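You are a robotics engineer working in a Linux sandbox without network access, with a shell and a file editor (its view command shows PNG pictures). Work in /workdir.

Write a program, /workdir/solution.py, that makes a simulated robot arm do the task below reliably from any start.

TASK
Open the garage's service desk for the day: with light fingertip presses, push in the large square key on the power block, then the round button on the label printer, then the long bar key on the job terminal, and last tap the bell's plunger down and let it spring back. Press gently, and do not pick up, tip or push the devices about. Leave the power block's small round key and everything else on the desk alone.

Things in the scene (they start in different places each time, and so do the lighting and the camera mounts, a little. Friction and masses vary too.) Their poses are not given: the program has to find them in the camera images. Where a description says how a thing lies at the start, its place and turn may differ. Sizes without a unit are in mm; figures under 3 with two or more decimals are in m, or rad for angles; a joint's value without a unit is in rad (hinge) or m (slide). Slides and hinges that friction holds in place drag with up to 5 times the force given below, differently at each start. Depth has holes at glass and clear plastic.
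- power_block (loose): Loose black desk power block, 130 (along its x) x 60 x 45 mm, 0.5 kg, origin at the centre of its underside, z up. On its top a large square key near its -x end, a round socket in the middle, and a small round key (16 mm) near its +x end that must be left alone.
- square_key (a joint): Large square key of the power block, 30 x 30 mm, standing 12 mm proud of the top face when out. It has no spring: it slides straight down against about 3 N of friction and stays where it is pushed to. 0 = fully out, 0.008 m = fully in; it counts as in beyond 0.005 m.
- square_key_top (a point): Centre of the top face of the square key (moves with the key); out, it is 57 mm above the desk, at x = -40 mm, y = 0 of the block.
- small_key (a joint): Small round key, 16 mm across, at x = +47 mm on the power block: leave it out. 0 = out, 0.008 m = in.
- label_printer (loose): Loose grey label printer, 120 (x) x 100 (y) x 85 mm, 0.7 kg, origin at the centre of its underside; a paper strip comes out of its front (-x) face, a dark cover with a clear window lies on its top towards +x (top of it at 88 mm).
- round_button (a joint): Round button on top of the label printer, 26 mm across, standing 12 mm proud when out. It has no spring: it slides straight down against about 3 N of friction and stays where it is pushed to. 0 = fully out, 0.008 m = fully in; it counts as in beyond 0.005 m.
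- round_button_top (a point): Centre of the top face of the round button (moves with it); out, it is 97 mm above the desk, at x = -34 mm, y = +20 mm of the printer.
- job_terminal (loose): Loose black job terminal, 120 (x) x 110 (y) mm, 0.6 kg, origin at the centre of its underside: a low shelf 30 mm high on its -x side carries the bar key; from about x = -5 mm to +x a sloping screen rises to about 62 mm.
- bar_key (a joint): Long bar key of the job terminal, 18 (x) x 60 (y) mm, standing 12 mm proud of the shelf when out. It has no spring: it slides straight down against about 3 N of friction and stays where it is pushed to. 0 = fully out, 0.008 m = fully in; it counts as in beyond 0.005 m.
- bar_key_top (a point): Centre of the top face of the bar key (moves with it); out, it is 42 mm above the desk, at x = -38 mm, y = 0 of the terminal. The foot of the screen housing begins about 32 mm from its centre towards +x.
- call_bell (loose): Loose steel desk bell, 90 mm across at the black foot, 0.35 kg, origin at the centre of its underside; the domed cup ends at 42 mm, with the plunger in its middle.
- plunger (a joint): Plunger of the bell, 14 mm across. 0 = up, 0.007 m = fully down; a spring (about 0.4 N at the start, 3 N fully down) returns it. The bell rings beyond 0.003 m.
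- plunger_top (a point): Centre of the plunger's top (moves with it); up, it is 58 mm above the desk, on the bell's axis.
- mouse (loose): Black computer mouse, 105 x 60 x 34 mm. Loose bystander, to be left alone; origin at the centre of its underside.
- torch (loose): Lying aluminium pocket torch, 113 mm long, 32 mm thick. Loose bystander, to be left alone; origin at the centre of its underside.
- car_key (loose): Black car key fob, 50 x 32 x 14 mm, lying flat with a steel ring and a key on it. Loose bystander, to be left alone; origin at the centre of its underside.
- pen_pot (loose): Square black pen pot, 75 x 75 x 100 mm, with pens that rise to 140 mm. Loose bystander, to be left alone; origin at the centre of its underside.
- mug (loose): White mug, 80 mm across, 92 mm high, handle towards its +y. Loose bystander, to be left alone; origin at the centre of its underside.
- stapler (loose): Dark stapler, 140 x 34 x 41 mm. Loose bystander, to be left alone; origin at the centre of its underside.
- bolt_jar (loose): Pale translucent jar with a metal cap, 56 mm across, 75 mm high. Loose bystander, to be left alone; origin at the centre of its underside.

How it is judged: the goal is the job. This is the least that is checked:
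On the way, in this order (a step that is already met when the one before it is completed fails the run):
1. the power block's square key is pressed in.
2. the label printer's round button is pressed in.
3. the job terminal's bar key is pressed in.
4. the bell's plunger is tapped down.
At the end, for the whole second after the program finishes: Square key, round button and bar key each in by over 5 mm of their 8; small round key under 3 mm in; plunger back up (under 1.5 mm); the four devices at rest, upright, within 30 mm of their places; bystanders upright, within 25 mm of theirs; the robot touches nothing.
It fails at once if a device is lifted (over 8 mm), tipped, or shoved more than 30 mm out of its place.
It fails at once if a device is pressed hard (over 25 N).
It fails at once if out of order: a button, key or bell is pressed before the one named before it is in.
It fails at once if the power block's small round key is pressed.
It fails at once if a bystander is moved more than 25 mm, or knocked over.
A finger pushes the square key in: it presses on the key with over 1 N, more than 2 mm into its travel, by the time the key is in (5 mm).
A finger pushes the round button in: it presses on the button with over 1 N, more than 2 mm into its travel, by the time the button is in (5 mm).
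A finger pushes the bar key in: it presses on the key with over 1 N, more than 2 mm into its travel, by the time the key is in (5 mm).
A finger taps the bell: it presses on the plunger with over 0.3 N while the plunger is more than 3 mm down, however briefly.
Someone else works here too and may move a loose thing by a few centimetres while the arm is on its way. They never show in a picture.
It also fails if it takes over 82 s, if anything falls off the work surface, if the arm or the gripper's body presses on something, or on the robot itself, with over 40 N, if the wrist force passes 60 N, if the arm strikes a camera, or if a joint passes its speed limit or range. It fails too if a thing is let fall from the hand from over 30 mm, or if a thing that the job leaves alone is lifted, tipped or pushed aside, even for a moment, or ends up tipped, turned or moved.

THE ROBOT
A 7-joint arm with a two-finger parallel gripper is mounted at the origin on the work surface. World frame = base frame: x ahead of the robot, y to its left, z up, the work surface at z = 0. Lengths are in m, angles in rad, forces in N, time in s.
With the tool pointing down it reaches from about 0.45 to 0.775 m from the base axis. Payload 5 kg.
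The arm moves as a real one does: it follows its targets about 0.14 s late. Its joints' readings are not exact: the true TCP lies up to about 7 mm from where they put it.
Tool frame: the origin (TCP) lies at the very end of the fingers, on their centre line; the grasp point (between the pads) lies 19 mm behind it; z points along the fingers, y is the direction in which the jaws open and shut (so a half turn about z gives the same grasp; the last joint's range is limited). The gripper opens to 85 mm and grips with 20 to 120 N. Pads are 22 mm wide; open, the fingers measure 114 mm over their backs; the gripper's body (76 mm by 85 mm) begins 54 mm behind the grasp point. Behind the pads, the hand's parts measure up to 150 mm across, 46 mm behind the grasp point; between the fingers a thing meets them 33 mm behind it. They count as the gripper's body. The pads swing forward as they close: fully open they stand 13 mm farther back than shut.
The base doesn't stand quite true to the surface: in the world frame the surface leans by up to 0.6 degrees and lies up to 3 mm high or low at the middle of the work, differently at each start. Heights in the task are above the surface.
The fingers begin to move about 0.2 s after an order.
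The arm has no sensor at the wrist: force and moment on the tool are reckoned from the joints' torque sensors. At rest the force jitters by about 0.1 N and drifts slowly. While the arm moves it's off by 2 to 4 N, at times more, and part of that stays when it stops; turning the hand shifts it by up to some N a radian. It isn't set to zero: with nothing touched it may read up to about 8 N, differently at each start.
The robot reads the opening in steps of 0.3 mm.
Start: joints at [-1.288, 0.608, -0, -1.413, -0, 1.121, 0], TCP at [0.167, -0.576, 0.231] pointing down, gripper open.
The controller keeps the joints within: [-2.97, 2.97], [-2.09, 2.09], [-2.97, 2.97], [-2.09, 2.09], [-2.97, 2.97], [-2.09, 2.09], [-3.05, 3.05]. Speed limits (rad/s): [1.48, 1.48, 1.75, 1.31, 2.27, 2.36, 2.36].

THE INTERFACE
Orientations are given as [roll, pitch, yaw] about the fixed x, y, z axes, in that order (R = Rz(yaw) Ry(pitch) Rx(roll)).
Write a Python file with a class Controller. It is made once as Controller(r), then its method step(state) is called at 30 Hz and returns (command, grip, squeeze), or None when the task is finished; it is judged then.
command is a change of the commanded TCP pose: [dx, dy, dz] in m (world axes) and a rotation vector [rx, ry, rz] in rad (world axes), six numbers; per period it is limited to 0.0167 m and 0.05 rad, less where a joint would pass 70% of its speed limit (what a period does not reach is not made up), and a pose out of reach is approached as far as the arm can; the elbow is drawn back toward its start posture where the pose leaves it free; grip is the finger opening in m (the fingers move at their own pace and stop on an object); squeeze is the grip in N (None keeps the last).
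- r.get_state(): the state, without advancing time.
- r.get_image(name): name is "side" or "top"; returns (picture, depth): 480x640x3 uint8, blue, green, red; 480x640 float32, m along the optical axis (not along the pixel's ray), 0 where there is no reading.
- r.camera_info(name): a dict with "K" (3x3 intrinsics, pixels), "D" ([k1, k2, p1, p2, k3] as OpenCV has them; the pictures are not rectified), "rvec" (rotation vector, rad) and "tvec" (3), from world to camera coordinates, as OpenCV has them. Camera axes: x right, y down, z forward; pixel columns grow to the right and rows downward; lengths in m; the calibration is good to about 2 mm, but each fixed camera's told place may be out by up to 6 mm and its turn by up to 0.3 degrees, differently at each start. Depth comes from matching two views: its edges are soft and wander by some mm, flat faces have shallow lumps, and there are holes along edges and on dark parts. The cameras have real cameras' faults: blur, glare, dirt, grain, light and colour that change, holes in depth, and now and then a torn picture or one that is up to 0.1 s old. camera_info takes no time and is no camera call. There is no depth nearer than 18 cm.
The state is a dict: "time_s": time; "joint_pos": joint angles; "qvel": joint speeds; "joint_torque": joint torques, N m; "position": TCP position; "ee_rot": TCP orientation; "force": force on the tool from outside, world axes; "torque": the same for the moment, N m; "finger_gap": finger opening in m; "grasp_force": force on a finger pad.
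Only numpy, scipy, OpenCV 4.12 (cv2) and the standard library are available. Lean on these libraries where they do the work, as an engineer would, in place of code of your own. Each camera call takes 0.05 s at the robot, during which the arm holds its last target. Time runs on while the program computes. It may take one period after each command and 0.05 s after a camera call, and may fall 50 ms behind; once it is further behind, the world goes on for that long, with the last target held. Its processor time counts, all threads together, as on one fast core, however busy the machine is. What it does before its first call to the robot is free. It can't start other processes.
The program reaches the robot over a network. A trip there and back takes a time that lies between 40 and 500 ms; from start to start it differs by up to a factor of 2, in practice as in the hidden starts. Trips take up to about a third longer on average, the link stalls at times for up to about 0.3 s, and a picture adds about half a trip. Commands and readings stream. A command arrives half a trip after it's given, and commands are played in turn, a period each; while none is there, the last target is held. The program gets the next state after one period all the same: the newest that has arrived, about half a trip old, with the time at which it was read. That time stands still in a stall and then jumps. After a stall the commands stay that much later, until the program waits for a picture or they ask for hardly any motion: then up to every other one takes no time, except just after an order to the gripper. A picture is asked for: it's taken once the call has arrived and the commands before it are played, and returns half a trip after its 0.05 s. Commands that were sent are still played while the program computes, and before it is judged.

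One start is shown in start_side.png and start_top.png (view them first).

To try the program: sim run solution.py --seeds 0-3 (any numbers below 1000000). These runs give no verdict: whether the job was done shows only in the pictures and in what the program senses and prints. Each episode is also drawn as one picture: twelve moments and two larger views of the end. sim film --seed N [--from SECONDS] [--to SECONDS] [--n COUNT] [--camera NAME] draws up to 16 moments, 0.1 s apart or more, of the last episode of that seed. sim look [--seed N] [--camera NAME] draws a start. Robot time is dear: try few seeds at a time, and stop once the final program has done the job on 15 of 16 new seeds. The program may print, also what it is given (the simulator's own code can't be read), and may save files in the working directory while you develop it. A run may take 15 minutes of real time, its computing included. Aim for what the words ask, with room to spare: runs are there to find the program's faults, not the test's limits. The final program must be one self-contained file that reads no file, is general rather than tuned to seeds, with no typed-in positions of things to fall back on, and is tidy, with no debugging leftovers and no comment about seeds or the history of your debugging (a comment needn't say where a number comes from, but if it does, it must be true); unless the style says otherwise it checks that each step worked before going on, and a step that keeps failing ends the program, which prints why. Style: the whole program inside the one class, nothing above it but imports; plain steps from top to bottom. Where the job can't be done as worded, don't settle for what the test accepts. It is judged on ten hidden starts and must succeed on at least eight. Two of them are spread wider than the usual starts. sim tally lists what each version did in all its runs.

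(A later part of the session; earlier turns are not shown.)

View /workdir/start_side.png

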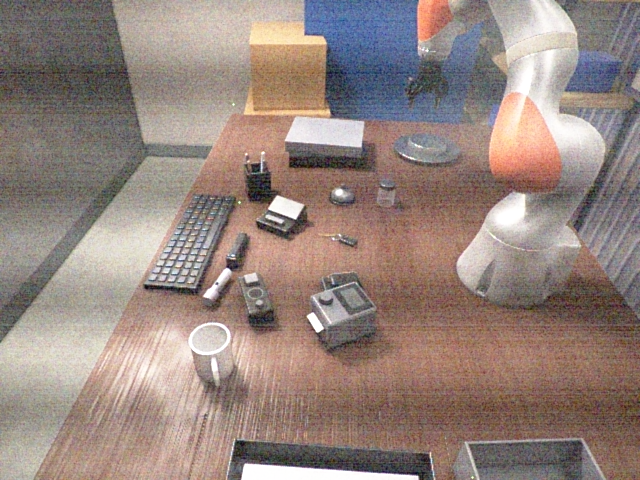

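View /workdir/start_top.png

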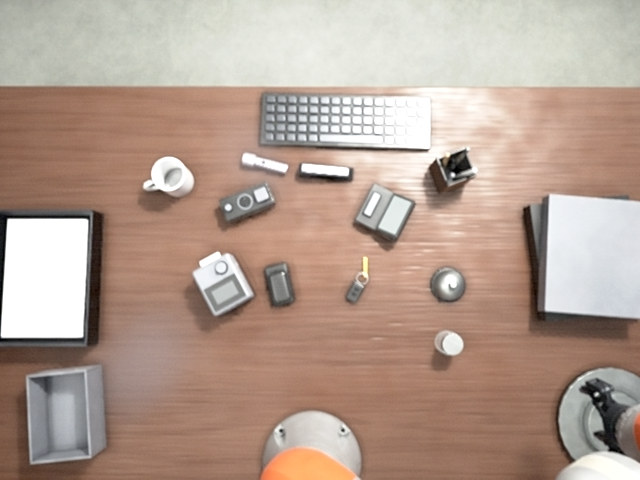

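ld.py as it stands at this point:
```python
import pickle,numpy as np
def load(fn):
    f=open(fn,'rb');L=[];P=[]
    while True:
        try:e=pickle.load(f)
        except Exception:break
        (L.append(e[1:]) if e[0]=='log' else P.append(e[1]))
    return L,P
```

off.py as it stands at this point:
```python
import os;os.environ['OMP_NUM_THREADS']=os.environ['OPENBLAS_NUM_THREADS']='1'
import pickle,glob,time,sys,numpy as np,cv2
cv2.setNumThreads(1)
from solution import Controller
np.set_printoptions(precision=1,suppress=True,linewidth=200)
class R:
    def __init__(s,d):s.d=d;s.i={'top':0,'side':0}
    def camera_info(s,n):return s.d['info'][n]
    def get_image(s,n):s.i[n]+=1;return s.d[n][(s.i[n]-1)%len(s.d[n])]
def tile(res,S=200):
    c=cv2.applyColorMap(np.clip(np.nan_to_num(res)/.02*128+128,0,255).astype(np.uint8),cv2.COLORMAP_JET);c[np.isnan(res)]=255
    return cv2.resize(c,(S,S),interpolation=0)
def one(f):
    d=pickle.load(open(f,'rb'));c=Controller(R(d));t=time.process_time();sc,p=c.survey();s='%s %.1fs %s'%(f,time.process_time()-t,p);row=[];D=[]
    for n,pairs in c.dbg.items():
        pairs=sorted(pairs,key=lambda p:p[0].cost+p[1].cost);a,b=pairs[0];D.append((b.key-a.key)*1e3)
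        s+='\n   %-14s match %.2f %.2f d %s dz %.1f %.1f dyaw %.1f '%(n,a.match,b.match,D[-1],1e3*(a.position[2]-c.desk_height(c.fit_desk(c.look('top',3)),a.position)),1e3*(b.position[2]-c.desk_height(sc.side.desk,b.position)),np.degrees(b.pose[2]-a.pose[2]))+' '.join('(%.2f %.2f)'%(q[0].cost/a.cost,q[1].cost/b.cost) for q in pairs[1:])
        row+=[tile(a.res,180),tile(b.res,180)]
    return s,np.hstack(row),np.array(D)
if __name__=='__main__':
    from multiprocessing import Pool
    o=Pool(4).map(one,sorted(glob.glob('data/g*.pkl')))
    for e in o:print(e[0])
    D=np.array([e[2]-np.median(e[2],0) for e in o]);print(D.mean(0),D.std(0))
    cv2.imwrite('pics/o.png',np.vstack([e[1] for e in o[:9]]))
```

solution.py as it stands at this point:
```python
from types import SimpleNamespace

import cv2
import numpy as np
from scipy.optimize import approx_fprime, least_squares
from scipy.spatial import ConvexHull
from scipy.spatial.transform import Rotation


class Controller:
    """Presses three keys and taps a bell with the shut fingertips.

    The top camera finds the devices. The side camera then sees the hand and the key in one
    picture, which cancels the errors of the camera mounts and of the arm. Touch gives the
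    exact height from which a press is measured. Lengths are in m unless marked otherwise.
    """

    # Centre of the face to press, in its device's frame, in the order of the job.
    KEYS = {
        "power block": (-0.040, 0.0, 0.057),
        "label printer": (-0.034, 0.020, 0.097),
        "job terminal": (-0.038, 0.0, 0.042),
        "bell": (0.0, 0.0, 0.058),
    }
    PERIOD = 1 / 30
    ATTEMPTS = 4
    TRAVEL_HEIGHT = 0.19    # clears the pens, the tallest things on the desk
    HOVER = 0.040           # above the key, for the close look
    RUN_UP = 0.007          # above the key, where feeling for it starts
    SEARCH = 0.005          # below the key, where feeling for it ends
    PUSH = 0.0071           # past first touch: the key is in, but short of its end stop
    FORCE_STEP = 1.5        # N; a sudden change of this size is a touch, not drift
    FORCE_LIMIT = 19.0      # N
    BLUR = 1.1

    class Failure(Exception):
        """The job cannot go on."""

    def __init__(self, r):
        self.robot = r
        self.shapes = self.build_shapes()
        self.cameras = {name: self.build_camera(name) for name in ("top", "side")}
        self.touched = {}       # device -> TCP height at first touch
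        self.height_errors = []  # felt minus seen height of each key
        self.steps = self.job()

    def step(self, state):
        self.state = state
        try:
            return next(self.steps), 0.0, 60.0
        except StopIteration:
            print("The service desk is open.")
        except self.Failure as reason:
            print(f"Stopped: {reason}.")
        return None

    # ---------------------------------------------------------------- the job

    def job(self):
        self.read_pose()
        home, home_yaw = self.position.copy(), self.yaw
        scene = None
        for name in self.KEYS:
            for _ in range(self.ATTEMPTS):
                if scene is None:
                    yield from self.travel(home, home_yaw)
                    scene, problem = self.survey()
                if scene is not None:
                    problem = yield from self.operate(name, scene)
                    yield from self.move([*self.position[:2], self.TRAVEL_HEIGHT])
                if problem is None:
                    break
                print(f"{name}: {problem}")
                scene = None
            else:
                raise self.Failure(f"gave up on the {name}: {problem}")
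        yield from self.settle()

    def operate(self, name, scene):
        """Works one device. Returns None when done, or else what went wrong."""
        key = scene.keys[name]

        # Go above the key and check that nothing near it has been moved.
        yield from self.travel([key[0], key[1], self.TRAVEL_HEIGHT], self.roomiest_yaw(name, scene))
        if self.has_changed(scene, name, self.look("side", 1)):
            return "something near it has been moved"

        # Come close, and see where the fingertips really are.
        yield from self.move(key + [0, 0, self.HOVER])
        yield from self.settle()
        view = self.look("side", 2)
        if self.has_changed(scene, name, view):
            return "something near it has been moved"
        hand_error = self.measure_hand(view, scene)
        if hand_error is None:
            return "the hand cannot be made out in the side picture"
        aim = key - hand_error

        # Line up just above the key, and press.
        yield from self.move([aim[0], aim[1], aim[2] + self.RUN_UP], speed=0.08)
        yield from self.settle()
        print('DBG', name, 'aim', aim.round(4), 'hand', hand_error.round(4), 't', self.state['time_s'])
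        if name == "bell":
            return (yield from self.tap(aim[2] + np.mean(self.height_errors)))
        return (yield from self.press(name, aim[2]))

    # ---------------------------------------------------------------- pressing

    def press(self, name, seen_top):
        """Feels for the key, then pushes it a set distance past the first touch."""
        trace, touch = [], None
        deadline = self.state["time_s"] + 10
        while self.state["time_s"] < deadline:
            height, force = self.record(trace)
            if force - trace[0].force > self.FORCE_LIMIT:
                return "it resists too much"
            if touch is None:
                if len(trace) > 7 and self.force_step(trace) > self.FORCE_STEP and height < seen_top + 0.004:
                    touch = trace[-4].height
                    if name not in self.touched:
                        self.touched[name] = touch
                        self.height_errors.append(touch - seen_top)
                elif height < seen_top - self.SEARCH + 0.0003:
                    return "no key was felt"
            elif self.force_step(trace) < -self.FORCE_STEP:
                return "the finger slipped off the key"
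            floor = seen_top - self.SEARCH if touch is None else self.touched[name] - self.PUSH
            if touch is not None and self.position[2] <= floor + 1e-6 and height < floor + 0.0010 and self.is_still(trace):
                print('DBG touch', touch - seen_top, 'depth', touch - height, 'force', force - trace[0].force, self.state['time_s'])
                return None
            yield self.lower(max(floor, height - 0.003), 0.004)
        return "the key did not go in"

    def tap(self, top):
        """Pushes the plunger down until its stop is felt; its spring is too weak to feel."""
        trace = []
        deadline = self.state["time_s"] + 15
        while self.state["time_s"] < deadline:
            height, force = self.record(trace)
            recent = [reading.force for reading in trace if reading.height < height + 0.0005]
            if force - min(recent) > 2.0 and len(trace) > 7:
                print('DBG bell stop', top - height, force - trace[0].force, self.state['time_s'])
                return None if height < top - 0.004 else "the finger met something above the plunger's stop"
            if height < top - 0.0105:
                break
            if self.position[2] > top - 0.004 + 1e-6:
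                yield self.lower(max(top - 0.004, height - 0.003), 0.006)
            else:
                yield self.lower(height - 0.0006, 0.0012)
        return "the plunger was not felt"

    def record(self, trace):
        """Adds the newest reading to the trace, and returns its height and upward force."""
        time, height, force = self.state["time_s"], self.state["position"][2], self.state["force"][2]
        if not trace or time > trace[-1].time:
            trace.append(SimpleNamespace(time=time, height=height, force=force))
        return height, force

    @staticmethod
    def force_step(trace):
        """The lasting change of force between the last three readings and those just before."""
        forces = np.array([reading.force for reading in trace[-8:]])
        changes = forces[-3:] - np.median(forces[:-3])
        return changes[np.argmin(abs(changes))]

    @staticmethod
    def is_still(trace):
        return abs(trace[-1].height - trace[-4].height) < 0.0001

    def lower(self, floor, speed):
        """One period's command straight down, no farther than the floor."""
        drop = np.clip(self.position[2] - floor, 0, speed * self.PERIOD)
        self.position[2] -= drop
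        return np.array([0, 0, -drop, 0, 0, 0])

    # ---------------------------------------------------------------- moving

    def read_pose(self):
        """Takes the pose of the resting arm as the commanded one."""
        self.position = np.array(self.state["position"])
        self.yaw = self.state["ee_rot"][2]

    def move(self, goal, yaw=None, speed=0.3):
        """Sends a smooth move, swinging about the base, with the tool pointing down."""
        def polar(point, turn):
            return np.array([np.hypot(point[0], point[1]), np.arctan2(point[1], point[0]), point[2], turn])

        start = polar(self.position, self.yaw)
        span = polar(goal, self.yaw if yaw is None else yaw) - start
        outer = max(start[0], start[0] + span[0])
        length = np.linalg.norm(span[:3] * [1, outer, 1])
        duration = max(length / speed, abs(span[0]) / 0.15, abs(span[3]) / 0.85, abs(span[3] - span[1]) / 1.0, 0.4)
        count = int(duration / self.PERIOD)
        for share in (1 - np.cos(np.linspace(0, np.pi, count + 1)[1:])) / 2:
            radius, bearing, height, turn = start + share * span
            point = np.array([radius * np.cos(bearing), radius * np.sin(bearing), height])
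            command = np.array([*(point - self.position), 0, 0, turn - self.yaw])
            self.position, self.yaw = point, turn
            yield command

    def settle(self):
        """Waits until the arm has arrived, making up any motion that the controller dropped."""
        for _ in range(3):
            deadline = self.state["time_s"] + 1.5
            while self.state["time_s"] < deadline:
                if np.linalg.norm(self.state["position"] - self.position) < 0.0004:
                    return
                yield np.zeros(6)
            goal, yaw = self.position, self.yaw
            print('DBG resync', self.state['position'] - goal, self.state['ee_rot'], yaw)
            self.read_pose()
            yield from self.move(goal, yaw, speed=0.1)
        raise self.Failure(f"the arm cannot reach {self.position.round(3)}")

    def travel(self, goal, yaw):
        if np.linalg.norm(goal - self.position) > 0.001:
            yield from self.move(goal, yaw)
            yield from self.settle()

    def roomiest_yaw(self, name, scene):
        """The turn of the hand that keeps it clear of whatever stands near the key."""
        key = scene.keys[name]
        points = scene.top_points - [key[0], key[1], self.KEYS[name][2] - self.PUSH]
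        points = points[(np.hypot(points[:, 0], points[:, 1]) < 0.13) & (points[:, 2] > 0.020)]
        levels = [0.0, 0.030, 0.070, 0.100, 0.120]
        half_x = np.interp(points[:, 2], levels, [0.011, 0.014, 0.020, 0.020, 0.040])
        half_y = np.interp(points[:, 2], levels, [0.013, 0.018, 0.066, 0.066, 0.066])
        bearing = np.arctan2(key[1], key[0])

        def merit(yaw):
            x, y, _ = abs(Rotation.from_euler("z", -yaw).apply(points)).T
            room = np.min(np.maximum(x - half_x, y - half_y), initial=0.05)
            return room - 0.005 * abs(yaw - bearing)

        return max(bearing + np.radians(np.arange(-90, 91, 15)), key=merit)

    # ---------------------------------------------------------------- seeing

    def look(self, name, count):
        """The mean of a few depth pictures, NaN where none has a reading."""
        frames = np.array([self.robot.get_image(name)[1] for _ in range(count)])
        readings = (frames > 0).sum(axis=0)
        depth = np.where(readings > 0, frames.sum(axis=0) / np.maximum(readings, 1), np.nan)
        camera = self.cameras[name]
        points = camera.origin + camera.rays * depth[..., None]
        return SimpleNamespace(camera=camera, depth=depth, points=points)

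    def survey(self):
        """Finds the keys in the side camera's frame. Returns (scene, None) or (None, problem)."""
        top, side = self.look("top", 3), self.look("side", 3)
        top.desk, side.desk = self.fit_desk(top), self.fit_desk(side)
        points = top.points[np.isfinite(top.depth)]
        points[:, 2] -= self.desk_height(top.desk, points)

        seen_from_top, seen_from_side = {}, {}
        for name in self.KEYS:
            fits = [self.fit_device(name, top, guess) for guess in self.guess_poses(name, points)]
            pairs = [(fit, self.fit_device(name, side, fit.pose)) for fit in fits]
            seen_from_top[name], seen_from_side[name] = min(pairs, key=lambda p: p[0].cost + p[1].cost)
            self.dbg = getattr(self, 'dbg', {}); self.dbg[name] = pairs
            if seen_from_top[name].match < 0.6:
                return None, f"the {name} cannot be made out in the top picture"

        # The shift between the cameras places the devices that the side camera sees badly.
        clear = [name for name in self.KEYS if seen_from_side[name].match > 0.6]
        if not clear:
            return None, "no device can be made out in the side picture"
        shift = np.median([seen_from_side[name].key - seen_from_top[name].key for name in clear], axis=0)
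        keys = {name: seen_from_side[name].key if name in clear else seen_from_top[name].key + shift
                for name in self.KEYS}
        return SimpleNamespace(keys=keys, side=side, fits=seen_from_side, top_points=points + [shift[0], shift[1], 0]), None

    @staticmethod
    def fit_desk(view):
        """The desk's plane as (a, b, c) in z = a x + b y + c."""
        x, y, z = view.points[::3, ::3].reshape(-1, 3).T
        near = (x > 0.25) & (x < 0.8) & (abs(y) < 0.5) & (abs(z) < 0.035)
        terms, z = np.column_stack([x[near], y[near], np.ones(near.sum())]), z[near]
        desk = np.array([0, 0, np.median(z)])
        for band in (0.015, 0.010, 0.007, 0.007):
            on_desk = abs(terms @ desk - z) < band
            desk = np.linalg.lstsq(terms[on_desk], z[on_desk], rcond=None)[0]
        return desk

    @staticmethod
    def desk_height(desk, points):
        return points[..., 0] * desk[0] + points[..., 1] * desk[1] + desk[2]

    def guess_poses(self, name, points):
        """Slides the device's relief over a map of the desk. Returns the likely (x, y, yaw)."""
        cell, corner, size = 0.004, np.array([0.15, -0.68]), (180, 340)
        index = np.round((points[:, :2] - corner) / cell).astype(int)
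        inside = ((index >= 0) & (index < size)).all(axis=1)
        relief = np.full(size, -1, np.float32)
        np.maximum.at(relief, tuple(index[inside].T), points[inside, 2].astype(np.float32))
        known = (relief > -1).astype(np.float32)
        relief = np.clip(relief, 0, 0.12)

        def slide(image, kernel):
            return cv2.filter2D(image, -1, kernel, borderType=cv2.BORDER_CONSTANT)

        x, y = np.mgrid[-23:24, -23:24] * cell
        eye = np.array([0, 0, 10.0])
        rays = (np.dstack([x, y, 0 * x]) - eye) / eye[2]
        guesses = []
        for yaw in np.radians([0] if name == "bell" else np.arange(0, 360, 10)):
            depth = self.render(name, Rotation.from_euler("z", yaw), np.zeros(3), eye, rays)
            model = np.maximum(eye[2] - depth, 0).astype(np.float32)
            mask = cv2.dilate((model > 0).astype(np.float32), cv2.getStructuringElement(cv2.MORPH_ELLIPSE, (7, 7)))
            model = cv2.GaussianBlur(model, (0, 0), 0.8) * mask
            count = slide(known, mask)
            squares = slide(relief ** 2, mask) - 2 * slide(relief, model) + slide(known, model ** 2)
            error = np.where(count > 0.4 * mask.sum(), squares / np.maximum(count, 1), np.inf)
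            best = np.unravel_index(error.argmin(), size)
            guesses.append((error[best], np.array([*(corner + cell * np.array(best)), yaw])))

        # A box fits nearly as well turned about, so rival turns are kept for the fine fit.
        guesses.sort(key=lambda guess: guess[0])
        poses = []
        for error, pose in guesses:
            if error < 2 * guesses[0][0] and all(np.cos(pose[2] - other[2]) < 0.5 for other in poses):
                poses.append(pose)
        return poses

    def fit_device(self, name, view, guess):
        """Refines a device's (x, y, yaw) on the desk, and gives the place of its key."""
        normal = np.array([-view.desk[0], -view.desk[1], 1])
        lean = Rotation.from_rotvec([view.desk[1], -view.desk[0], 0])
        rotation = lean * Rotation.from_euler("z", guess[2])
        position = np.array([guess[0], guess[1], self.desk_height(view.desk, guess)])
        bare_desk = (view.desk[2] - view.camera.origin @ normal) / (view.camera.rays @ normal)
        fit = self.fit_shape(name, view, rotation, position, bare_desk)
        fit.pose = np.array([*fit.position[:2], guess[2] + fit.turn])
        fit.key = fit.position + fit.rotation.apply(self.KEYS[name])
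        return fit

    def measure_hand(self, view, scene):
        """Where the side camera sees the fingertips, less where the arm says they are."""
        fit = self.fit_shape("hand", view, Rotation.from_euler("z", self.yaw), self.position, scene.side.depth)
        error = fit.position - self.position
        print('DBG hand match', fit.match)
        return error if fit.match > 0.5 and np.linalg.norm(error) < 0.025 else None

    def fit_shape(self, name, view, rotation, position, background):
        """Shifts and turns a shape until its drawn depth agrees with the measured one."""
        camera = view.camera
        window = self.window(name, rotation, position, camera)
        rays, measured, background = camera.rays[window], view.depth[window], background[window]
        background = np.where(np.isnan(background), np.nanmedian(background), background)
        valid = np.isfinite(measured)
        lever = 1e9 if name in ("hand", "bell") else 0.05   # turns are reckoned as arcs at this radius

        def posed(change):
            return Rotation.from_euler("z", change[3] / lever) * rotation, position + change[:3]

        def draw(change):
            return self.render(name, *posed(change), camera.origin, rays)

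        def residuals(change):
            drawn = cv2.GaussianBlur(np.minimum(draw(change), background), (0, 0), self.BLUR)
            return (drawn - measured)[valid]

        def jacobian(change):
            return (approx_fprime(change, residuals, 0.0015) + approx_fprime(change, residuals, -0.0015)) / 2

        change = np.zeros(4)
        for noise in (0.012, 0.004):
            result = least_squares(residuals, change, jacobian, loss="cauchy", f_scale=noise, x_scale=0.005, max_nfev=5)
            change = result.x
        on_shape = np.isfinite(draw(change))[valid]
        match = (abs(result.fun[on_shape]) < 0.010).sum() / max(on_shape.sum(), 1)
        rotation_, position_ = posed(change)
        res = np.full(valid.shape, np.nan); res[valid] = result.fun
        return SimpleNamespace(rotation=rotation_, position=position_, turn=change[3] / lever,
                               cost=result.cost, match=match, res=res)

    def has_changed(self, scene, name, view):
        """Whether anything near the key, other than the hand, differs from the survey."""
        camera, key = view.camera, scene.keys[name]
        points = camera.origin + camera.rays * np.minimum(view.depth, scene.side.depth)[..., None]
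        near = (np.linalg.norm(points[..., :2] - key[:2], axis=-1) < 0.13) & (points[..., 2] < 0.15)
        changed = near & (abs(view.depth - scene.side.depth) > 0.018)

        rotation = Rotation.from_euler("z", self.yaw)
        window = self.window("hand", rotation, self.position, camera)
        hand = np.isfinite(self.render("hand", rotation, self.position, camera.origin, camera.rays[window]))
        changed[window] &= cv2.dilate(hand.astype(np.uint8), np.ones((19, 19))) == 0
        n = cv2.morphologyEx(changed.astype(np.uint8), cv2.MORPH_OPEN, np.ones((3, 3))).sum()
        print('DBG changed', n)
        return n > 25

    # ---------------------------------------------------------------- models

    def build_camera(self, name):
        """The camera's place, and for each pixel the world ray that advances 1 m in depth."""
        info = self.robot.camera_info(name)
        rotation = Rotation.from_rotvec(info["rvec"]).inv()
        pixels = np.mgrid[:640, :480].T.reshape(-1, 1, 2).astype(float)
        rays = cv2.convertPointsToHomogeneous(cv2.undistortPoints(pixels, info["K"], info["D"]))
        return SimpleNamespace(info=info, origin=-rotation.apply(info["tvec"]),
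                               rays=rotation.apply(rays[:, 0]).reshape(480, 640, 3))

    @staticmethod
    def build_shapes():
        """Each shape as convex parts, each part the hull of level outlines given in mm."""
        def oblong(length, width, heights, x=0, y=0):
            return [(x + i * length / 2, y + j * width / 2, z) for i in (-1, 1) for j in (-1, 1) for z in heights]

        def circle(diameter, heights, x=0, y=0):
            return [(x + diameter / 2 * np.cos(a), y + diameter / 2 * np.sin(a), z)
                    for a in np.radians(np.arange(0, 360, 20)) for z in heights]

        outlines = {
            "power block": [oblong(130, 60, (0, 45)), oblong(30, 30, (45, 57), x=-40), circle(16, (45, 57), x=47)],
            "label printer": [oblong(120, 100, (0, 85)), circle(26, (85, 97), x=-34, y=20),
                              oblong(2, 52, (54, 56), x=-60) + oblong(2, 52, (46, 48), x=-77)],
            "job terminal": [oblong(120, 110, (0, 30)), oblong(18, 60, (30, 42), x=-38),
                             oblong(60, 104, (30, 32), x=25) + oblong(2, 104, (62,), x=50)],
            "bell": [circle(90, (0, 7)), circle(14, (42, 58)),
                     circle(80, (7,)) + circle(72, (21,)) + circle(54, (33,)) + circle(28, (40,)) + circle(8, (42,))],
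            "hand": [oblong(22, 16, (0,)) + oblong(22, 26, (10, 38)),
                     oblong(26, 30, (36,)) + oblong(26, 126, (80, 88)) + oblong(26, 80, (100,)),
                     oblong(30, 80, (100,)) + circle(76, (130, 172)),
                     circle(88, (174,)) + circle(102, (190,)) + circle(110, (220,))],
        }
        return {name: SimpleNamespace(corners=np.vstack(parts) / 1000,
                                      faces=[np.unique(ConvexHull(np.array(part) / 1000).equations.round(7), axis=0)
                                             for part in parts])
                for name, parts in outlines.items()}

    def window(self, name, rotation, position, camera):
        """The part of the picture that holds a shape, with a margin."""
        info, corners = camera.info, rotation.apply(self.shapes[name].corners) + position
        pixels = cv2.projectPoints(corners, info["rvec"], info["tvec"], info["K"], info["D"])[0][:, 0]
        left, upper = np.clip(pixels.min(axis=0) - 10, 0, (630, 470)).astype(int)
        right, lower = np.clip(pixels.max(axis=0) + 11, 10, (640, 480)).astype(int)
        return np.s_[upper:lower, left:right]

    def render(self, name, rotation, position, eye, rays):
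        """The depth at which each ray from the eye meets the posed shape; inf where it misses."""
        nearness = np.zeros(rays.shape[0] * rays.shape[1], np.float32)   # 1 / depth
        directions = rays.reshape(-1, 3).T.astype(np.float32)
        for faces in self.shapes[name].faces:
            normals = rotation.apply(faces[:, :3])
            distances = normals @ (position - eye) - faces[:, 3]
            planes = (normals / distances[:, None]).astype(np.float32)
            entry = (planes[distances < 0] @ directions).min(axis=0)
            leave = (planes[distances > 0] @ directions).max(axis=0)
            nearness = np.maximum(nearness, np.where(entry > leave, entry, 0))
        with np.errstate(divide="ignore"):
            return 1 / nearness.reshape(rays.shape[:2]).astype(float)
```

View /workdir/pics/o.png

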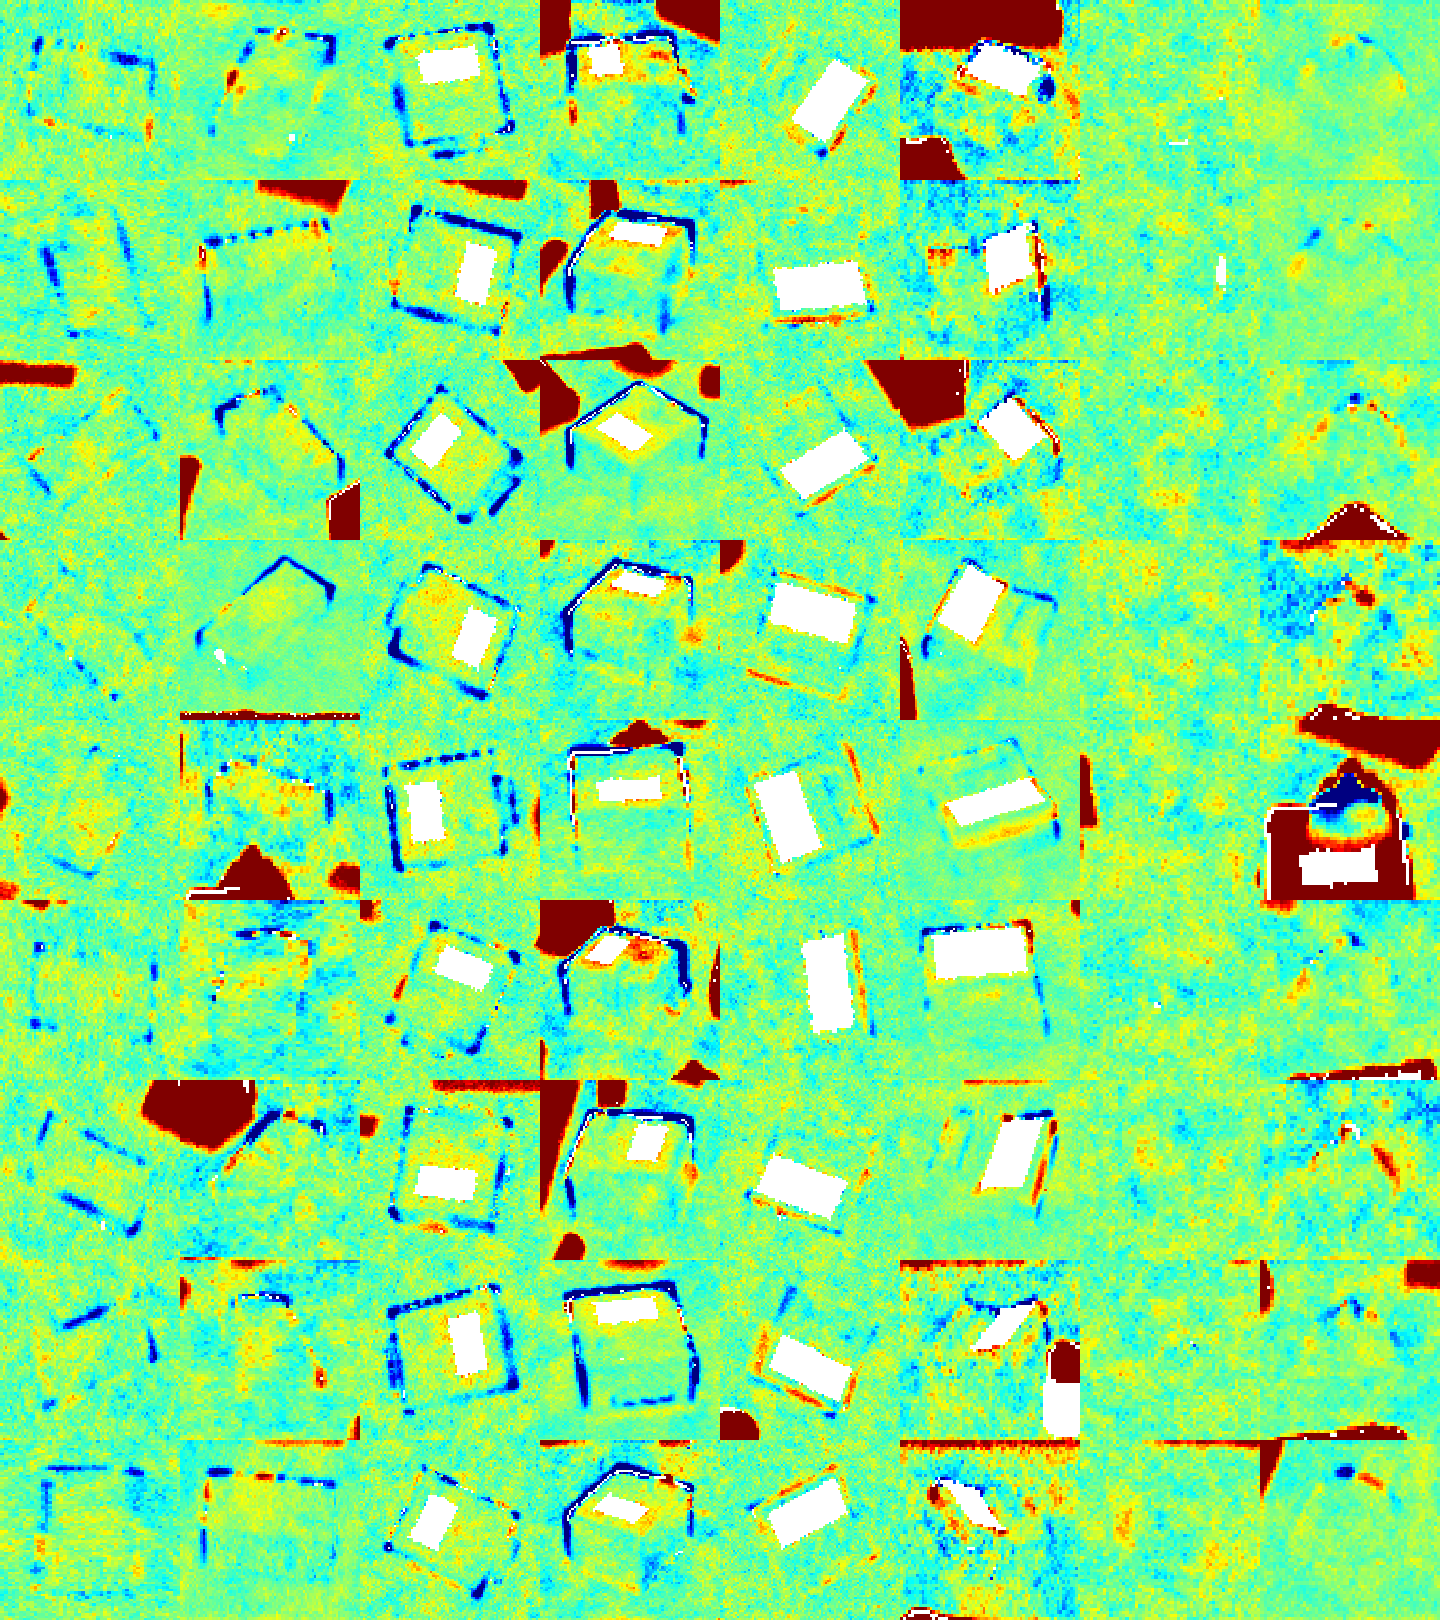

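```bash
cd /workdir; python3 - <<'E'
s=open('solution.py').read()
a=s.index('        outlines = {');b=s.index('            "bell": [circle(90')
s=s[:a]+'''        def bevelled(length, width, height, bevel):
            return (oblong(length, width - 2 * bevel, (0, height - bevel))
                    + oblong(length - 2 * bevel, width, (0, height - bevel))
                    + oblong(length - 2 * bevel, width - 2 * bevel, (height,)))

        outlines = {
            "power block": [bevelled(130, 60, 45, 3), oblong(30, 30, (45, 57), x=-40), circle(16, (45, 57), x=47)],
            "label printer": [bevelled(120, 100, 85, 6), circle(26, (85, 97), x=-34, y=20),
                              oblong(62, 82, (84, 87), x=22),
                              oblong(2, 50, (54, 56), x=-60) + oblong(2, 50, (48, 50), x=-76)],
            "job terminal": [bevelled(120, 110, 30, 3), oblong(18, 60, (30, 42), x=-38),
                             oblong(2, 106, (29, 34), x=-2) + oblong(2, 106, (62,), x=53) + oblong(2, 106, (52,), x=57)],
'''+s[b:]
a=s.index('    def fit_shape');b=s.index('    def has_changed')
s=s[:a]+'''    def fit_shape(self, name, view, posed, background):
        """Adjusts the three offsets that posed() takes until the drawn depth agrees with the view.

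        gain tells how much the shape explains, match the share of it that is really seen.
        """
        camera = view.camera
        window = self.window(name, *posed(np.zeros(3)), camera)
        rays, measured, background = camera.rays[window], view.depth[window], background[window]
        background = np.where(np.isnan(background), np.nanmedian(background), background)
        valid = np.isfinite(measured)

        def draw(offsets):
            return self.render(name, *posed(offsets), camera.origin, rays)

        def residuals(offsets):
            drawn = cv2.GaussianBlur(np.minimum(draw(offsets), background), (0, 0), self.BLUR)
            return (drawn - measured)[valid]

        def jacobian(offsets):
            return (approx_fprime(offsets, residuals, 0.0015) + approx_fprime(offsets, residuals, -0.0015)) / 2

        def misfit(errors):
            return np.log1p(np.minimum((errors / 0.005) ** 2, 16)).sum()

        offsets = np.zeros(3)
        for noise in (0.012, 0.004):
            result = least_squares(residuals, offsets, jacobian, loss="cauchy", f_scale=noise, x_scale=0.005, max_nfev=5)
            offsets = result.x
        on_shape = result.fun[np.isfinite(draw(offsets))[valid]]
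        res = np.full(valid.shape, np.nan); res[valid] = result.fun
        return SimpleNamespace(offsets=offsets, gain=misfit((background - measured)[valid]) - misfit(result.fun),
                               match=(abs(on_shape) < 0.010).sum() / max(on_shape.size, 1), res=res)

'''+s[b:]
a=s.index('    def fit_device');b=s.index('    def fit_shape')
s=s[:a]+'''    def fit_device(self, name, view, guess):
        """Refines a device's (x, y, yaw) on the desk, and gives the place of its key."""
        scale = [1, 1, 0 if name == "bell" else 20]     # a turn counts as an arc at 50 mm radius
        lean = Rotation.from_rotvec([view.desk[1], -view.desk[0], 0])

        def posed(offsets):
            pose = guess + offsets * scale
            return lean * Rotation.from_euler("z", pose[2]), np.array([*pose[:2], self.desk_height(view.desk, pose)])

        normal = np.array([-view.desk[0], -view.desk[1], 1])
        bare_desk = (view.desk[2] - view.camera.origin @ normal) / (view.camera.rays @ normal)
        fit = self.fit_shape(name, view, posed, bare_desk)
        rotation, position = posed(fit.offsets)
        fit.pose, fit.key = guess + fit.offsets * scale, position + rotation.apply(self.KEYS[name])
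        return fit

    def measure_hand(self, view, scene):
        """Where the side camera sees the fingertips, less where the arm says they are."""
        rotation = Rotation.from_euler("z", self.yaw)
        fit = self.fit_shape("hand", view, lambda offsets: (rotation, self.position + offsets), scene.side.depth)
        self.dbgh = fit
        print('DBG hand match', fit.match)
        return fit.offsets if fit.match > 0.5 and np.linalg.norm(fit.offsets) < 0.03 else None

'''+s[b:]
s=s.replace("min(pairs, key=lambda p: p[0].cost + p[1].cost)","max(pairs, key=lambda p: p[0].gain + p[1].gain)")
open('solution.py','w').write(s)
s=open('off.py').read()
a=s.index("        pairs=sorted");b=s.index("        row+=")
s=s[:a]+'''        pairs=sorted(pairs,key=lambda p:-p[0].gain-p[1].gain);a,b=pairs[0];D.append((b.key-a.key)*1e3 if b.match>.6 else [np.nan]*3);G+=[a.gain,b.gain]
        s+='\\n   %-14s match %.2f %.2f d %s dyaw %.1f '%(n,a.match,b.match,D[-1],np.degrees(b.pose[2]-a.pose[2]))+' '.join('(%.0f %.0f)'%(a.gain-q[0].gain,b.gain-q[1].gain) for q in pairs[1:])
'''+s[b:]
s=s.replace("D=[]","D=[];G=[]").replace("np.array(D)\n","np.array(D),G\n").replace("np.median(e[2],0)","np.nanmean(e[2],0)").replace("print(D.mean(0),D.std(0))","print(np.nanmean(D,0),np.nanstd(D,0));print(np.mean([e[3] for e in o],0))").replace("np.set_print","Controller.BLUR=float(os.environ.get('B',1.1))\nnp.set_print")
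open('off.py','w').write(s)
E
for b in 0.8 1.4; do B=$b python3 off.py | tail -1; done; python3 off.py
```

```bash
cd /workdir; cat > offh.py <<'E'
from off import *; from ld import load
L,P=load('data/e17628.pkl')
r=R(P[0]);c=Controller(r);sc,_=c.survey();row=[]
felt=dict(zip(c.KEYS,(62.9,103.0,46.4,62.6)))
for d,n in zip([p for p in P if 'low' in p['tag']],c.KEYS):
    r.d=d;c.position=d['st']['position'];c.yaw=d['st']['ee_rot'][2];v=c.look('side',2);t=time.time();e=c.measure_hand(v,sc);print(n,e*1e3,'aim',(sc.keys[n]-e)*1e3,felt[n],time.time()-t);c.has_changed(sc,n,v);row.append(tile(c.dbgh.res,350))
cv2.imwrite('pics/o.png',np.hstack(row))
E
python3 offh.py
```

View /workdir/pics/o.png

```text
[3489.6 3481.9 4936.7 5369.7 3871.5 3097.6 2036.4 1511.4]
[3587.5 3390.7 5119.6 5178.2 3995.  3024.1 2039.4 1467.8]
data/g000.pkl 1.8s None
   power block    match 0.97 0.98 d [0.9 4.4 1.7] dyaw -1.2 (291 435)
   label printer  match 0.95 0.95 d [-0.9  5.8  2.4] dyaw -1.5 (879 469)
   job terminal   match 0.98 0.90 d [0.6 3.5 2.8] dyaw -1.6 (2450 418)
   bell           match 1.00 1.00 d [-0.1  4.1  1.4] dyaw 0.0 
data/g001.pkl 1.7s None
   power block    match 0.97 0.98 d [ 0.9  8.1 -5.7] dyaw 1.7 (294 259)
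   label printer  match 0.93 0.95 d [ 1.7  6.8 -6. ] dyaw 1.2 
   job terminal   match 0.98 0.92 d [ 2.   8.6 -6.4] dyaw 0.0 
   bell           match 1.00 1.00 d [ 1.7  5.6 -5.9] dyaw 0.0 
data/g002.pkl 1.8s None
   power block    match 0.98 0.96 d [-8.6 -0.7 -5.8] dyaw 0.3 (345 261)
   label printer  match 0.94 0.97 d [-6.4 -1.5 -4.8] dyaw 0.5 (706 675)
   job terminal   match 0.99 0.95 d [-5.6  2.1 -5.7] dyaw -1.1 
   bell           match 1.00 0.96 d [-5.6 -2.4 -5.1] dyaw 0.0 
data/g003.pkl 1.8s None
   power block    match 1.00 0.98 d [ 5.2 -8.2 -6.3] dyaw -0.3 (369 625)
   label printer  match 0.94 0.96 d [  3.8 -10.8  -3.4] dyaw 0.5 (1050 393)
   job terminal   match 0.97 0.96 d [  3.2 -11.4  -5. ] dyaw 2.8 
   bell           match 1.00 0.92 d [  1.3 -11.2  -1.4] dyaw 0.0 
data/g10384.pkl 1.7s None
   power block    match 1.00 0.99 d [ 5.1 -1.  -0.7] dyaw -3.0 (408 248)
   label printer  match 0.93 0.94 d [-0.1 -2.7 -0.3] dyaw -1.1 
   job terminal   match 1.00 0.93 d [ 1.  -1.1  0.2] dyaw 0.6 
   bell           match 1.00 0.23 d [nan, nan, nan] dyaw 0.0 
data/g122.pkl 1.7s None
   power block    match 0.98 0.96 d [ 6.9 -5.2  6. ] dyaw -1.5 (342 165)
   label printer  match 0.97 0.93 d [ 6.6 -9.1  5.7] dyaw 1.9 (902 223)
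   job terminal   match 1.00 0.95 d [ 7.9 -5.6  3.8] dyaw -1.4 
   bell           match 1.00 0.99 d [ 4.5 -5.3  5. ] dyaw 0.0 
data/g12985.pkl 1.7s None
   power block    match 0.95 0.97 d [ 3.2  2.  -0.8] dyaw 0.5 (374 320)
   label printer  match 0.97 0.96 d [ 4.3  2.3 -0.9] dyaw -0.6 (701 401)
   job terminal   match 0.98 0.97 d [ 1.   2.7 -0.2] dyaw -0.7 
   bell           match 1.00 0.97 d [ 4.1  2.  -0.2] dyaw 0.0 
data/g20483.pkl 1.8s None
   power block    match 0.96 0.97 d [1.3 3.5 6.2] dyaw -0.5 (281 267)
   label printer  match 0.94 0.95 d [0.1 1.3 4.9] dyaw -0.3 (674 710)
   job terminal   match 0.97 0.90 d [5.6 5.  8.2] dyaw 1.2 
   bell           match 1.00 0.99 d [1.  4.  6.1] dyaw 0.0 
data/g21555.pkl 1.7s None
   power block    match 0.98 0.98 d [ 1.1 -4.6  6. ] dyaw -0.4 (376 393)
   label printer  match 0.97 0.96 d [ 2.2 -4.1  7. ] dyaw -1.1 (995 445)
   job terminal   match 1.00 0.89 d [ 2.5 -4.3  7.7] dyaw 1.7 
   bell           match 1.00 0.99 d [ 4.  -5.6  6.4] dyaw 0.0 
data/g243.pkl 1.7s None
   power block    match 0.98 1.00 d [ -5.4   1.5 -11.8] dyaw 1.0 (254 677)
   label printer  match 0.94 0.97 d [ -4.    1.5 -12.8] dyaw 0.2 (928 675)
   job terminal   match 0.98 0.95 d [ -2.1   1.2 -14.4] dyaw 1.3 
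   bell           match 1.00 0.97 d [ -4.2   0.8 -13.7] dyaw 0.0 
data/g2771.pkl 1.7s None
   power block    match 1.00 0.99 d [-7.2 -1.9 -2. ] dyaw 0.5 (324 557)
   label printer  match 0.95 0.96 d [-5.9 -2.3 -2.3] dyaw -0.4 
   job terminal   match 0.96 0.87 d [-7.4 -1.3 -3.6] dyaw -1.0 
   bell           match 1.00 0.98 d [-6.4 -5.7 -2.7] dyaw 0.0 
data/g29739.pkl 1.7s None
   power block    match 0.98 0.99 d [ 5.4 -4.4 -2.5] dyaw -0.3 (374 360)
   label printer  match 0.95 0.94 d [ 6.3 -5.9 -2.3] dyaw 0.2 (843 323)
   job terminal   match 0.98 0.96 d [ 4.7 -4.3 -3. ] dyaw -0.3 
   bell           match 1.00 0.18 d [nan, nan, nan] dyaw 0.0 
data/g31601.pkl 1.8s None
   power block    match 0.99 0.94 d [0.6 6.9 2.2] dyaw -1.0 (377 289)
   label printer  match 0.96 0.97 d [1.3 5.7 2.7] dyaw 1.4 (752 703)
   job terminal   match 0.96 0.93 d [ 1.4 10.4  0.5] dyaw -3.2 
   bell           match 1.00 0.99 d [3.1 8.5 2.7] dyaw 0.0 
data/g37329.pkl 1.6s None
   power block    match 0.97 0.96 d [-2.3  4.6  2.8] dyaw 1.0 (281 334)
   label printer  match 0.97 0.95 d [-0.7  6.5  2.9] dyaw 1.4 (816 207)
   job terminal   match 0.98 0.95 d [-1.   5.6  2.8] dyaw -0.3 
   bell           match 1.00 0.89 d [1.4 4.  2.9] dyaw 0.0 
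data/g3803.pkl 1.8s None
   power block    match 0.99 0.90 d [-2.4  1.4 -3. ] dyaw -0.0 (300 342)
   label printer  match 0.89 0.96 d [-1.5  1.7 -3.2] dyaw 0.7 (534 702)
   job terminal   match 0.98 0.93 d [-5.7  1.5 -2.5] dyaw 2.4 
   bell           match 1.00 0.99 d [-2.9  0.7 -1.6] dyaw 0.0 
data/g3807.pkl 1.7s None
   power block    match 0.97 0.94 d [12.6  3.2  4.2] dyaw -1.0 (307 267)
   label printer  match 0.94 0.97 d [12.9  2.7  4.7] dyaw 2.0 (879 750)
   job terminal   match 0.99 0.97 d [10.9  1.8  4.9] dyaw -1.2 
   bell           match 1.00 0.92 d [13.8  3.6  4. ] dyaw 0.0 
data/g42268.pkl 1.7s None
   power block    match 0.97 0.70 d [-0.7 -1.1  4.7] dyaw -1.2 (347 258)
   label printer  match 0.97 0.97 d [-3.6 -3.1  4.4] dyaw -0.0 (909 538)
   job terminal   match 0.96 0.91 d [-3.6  0.7  6.2] dyaw 1.6 
   bell           match 1.00 1.00 d [-4.6 -6.1  3.5] dyaw 0.0 
data/g7790.pkl 1.8s None
   power block    match 0.99 0.97 d [ 4.4 -0.9 -0.7] dyaw -0.4 (411 353)
   label printer  match 0.93 0.95 d [ 5.5 -1.3 -1.2] dyaw 0.8 (668 377)
   job terminal   match 0.94 0.93 d [ 4.6 -1.1 -1.7] dyaw 0.9 
   bell           match 1.00 0.97 d [ 4.3 -2.  -0.9] dyaw 0.0 
data/g7838.pkl 1.7s None
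   power block    match 0.98 0.97 d [10.1 -0.7 -2.1] dyaw -1.5 (273 251)
   label printer  match 0.93 0.93 d [11.1 -2.8 -2.8] dyaw 1.4 (794 162)
   job terminal   match 0.98 0.95 d [ 7.7 -0.5 -1. ] dyaw 0.9 
   bell           match 1.00 0.99 d [ 9.2 -0.2 -1.4] dyaw 0.0 
data/g9504.pkl 1.7s None
   power block    match 0.98 0.96 d [-2.7  3.4  1.1] dyaw 0.8 (367 361)
   label printer  match 0.95 0.94 d [-1.3  4.3  0.7] dyaw -0.5 (922 361)
   job terminal   match 0.97 0.87 d [-2.5  5.1  0.8] dyaw -3.1 
   bell           match 1.00 0.95 d [0.4 4.7 1. ] dyaw 0.0 
[[-0.1  0.3 -0.1]
 [ 0.1 -0.5  0. ]
 [-0.2  0.7 -0. ]
 [ 0.2 -0.6  0.1]] [[1.3 0.7 0.7]
 [1.  1.1 0.5]
 [1.4 1.1 0.9]
 [1.2 1.3 0.8]]
[3588.2 3487.6 5127.  5349.7 3982.5 3096.7 2043.4 1512. ]
```

```text
DBG hand match 0.48484848484848486
Traceback (most recent call last):
  File "/workdir/offh.py", line 6, in <module>
    r.d=d;c.position=d['st']['position'];c.yaw=d['st']['ee_rot'][2];v=c.look('side',2);t=time.time();e=c.measure_hand(v,sc);print(n,e*1e3,'aim',(sc.keys[n]-e)*1e3,felt[n],time.time()-t);c.has_changed(sc,n,v);row.append(tile(c.dbgh.res,350))
                                                                                                                                    ~^~~~
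TypeError: unsupported operand type(s) for *: 'NoneType' and 'float'
```

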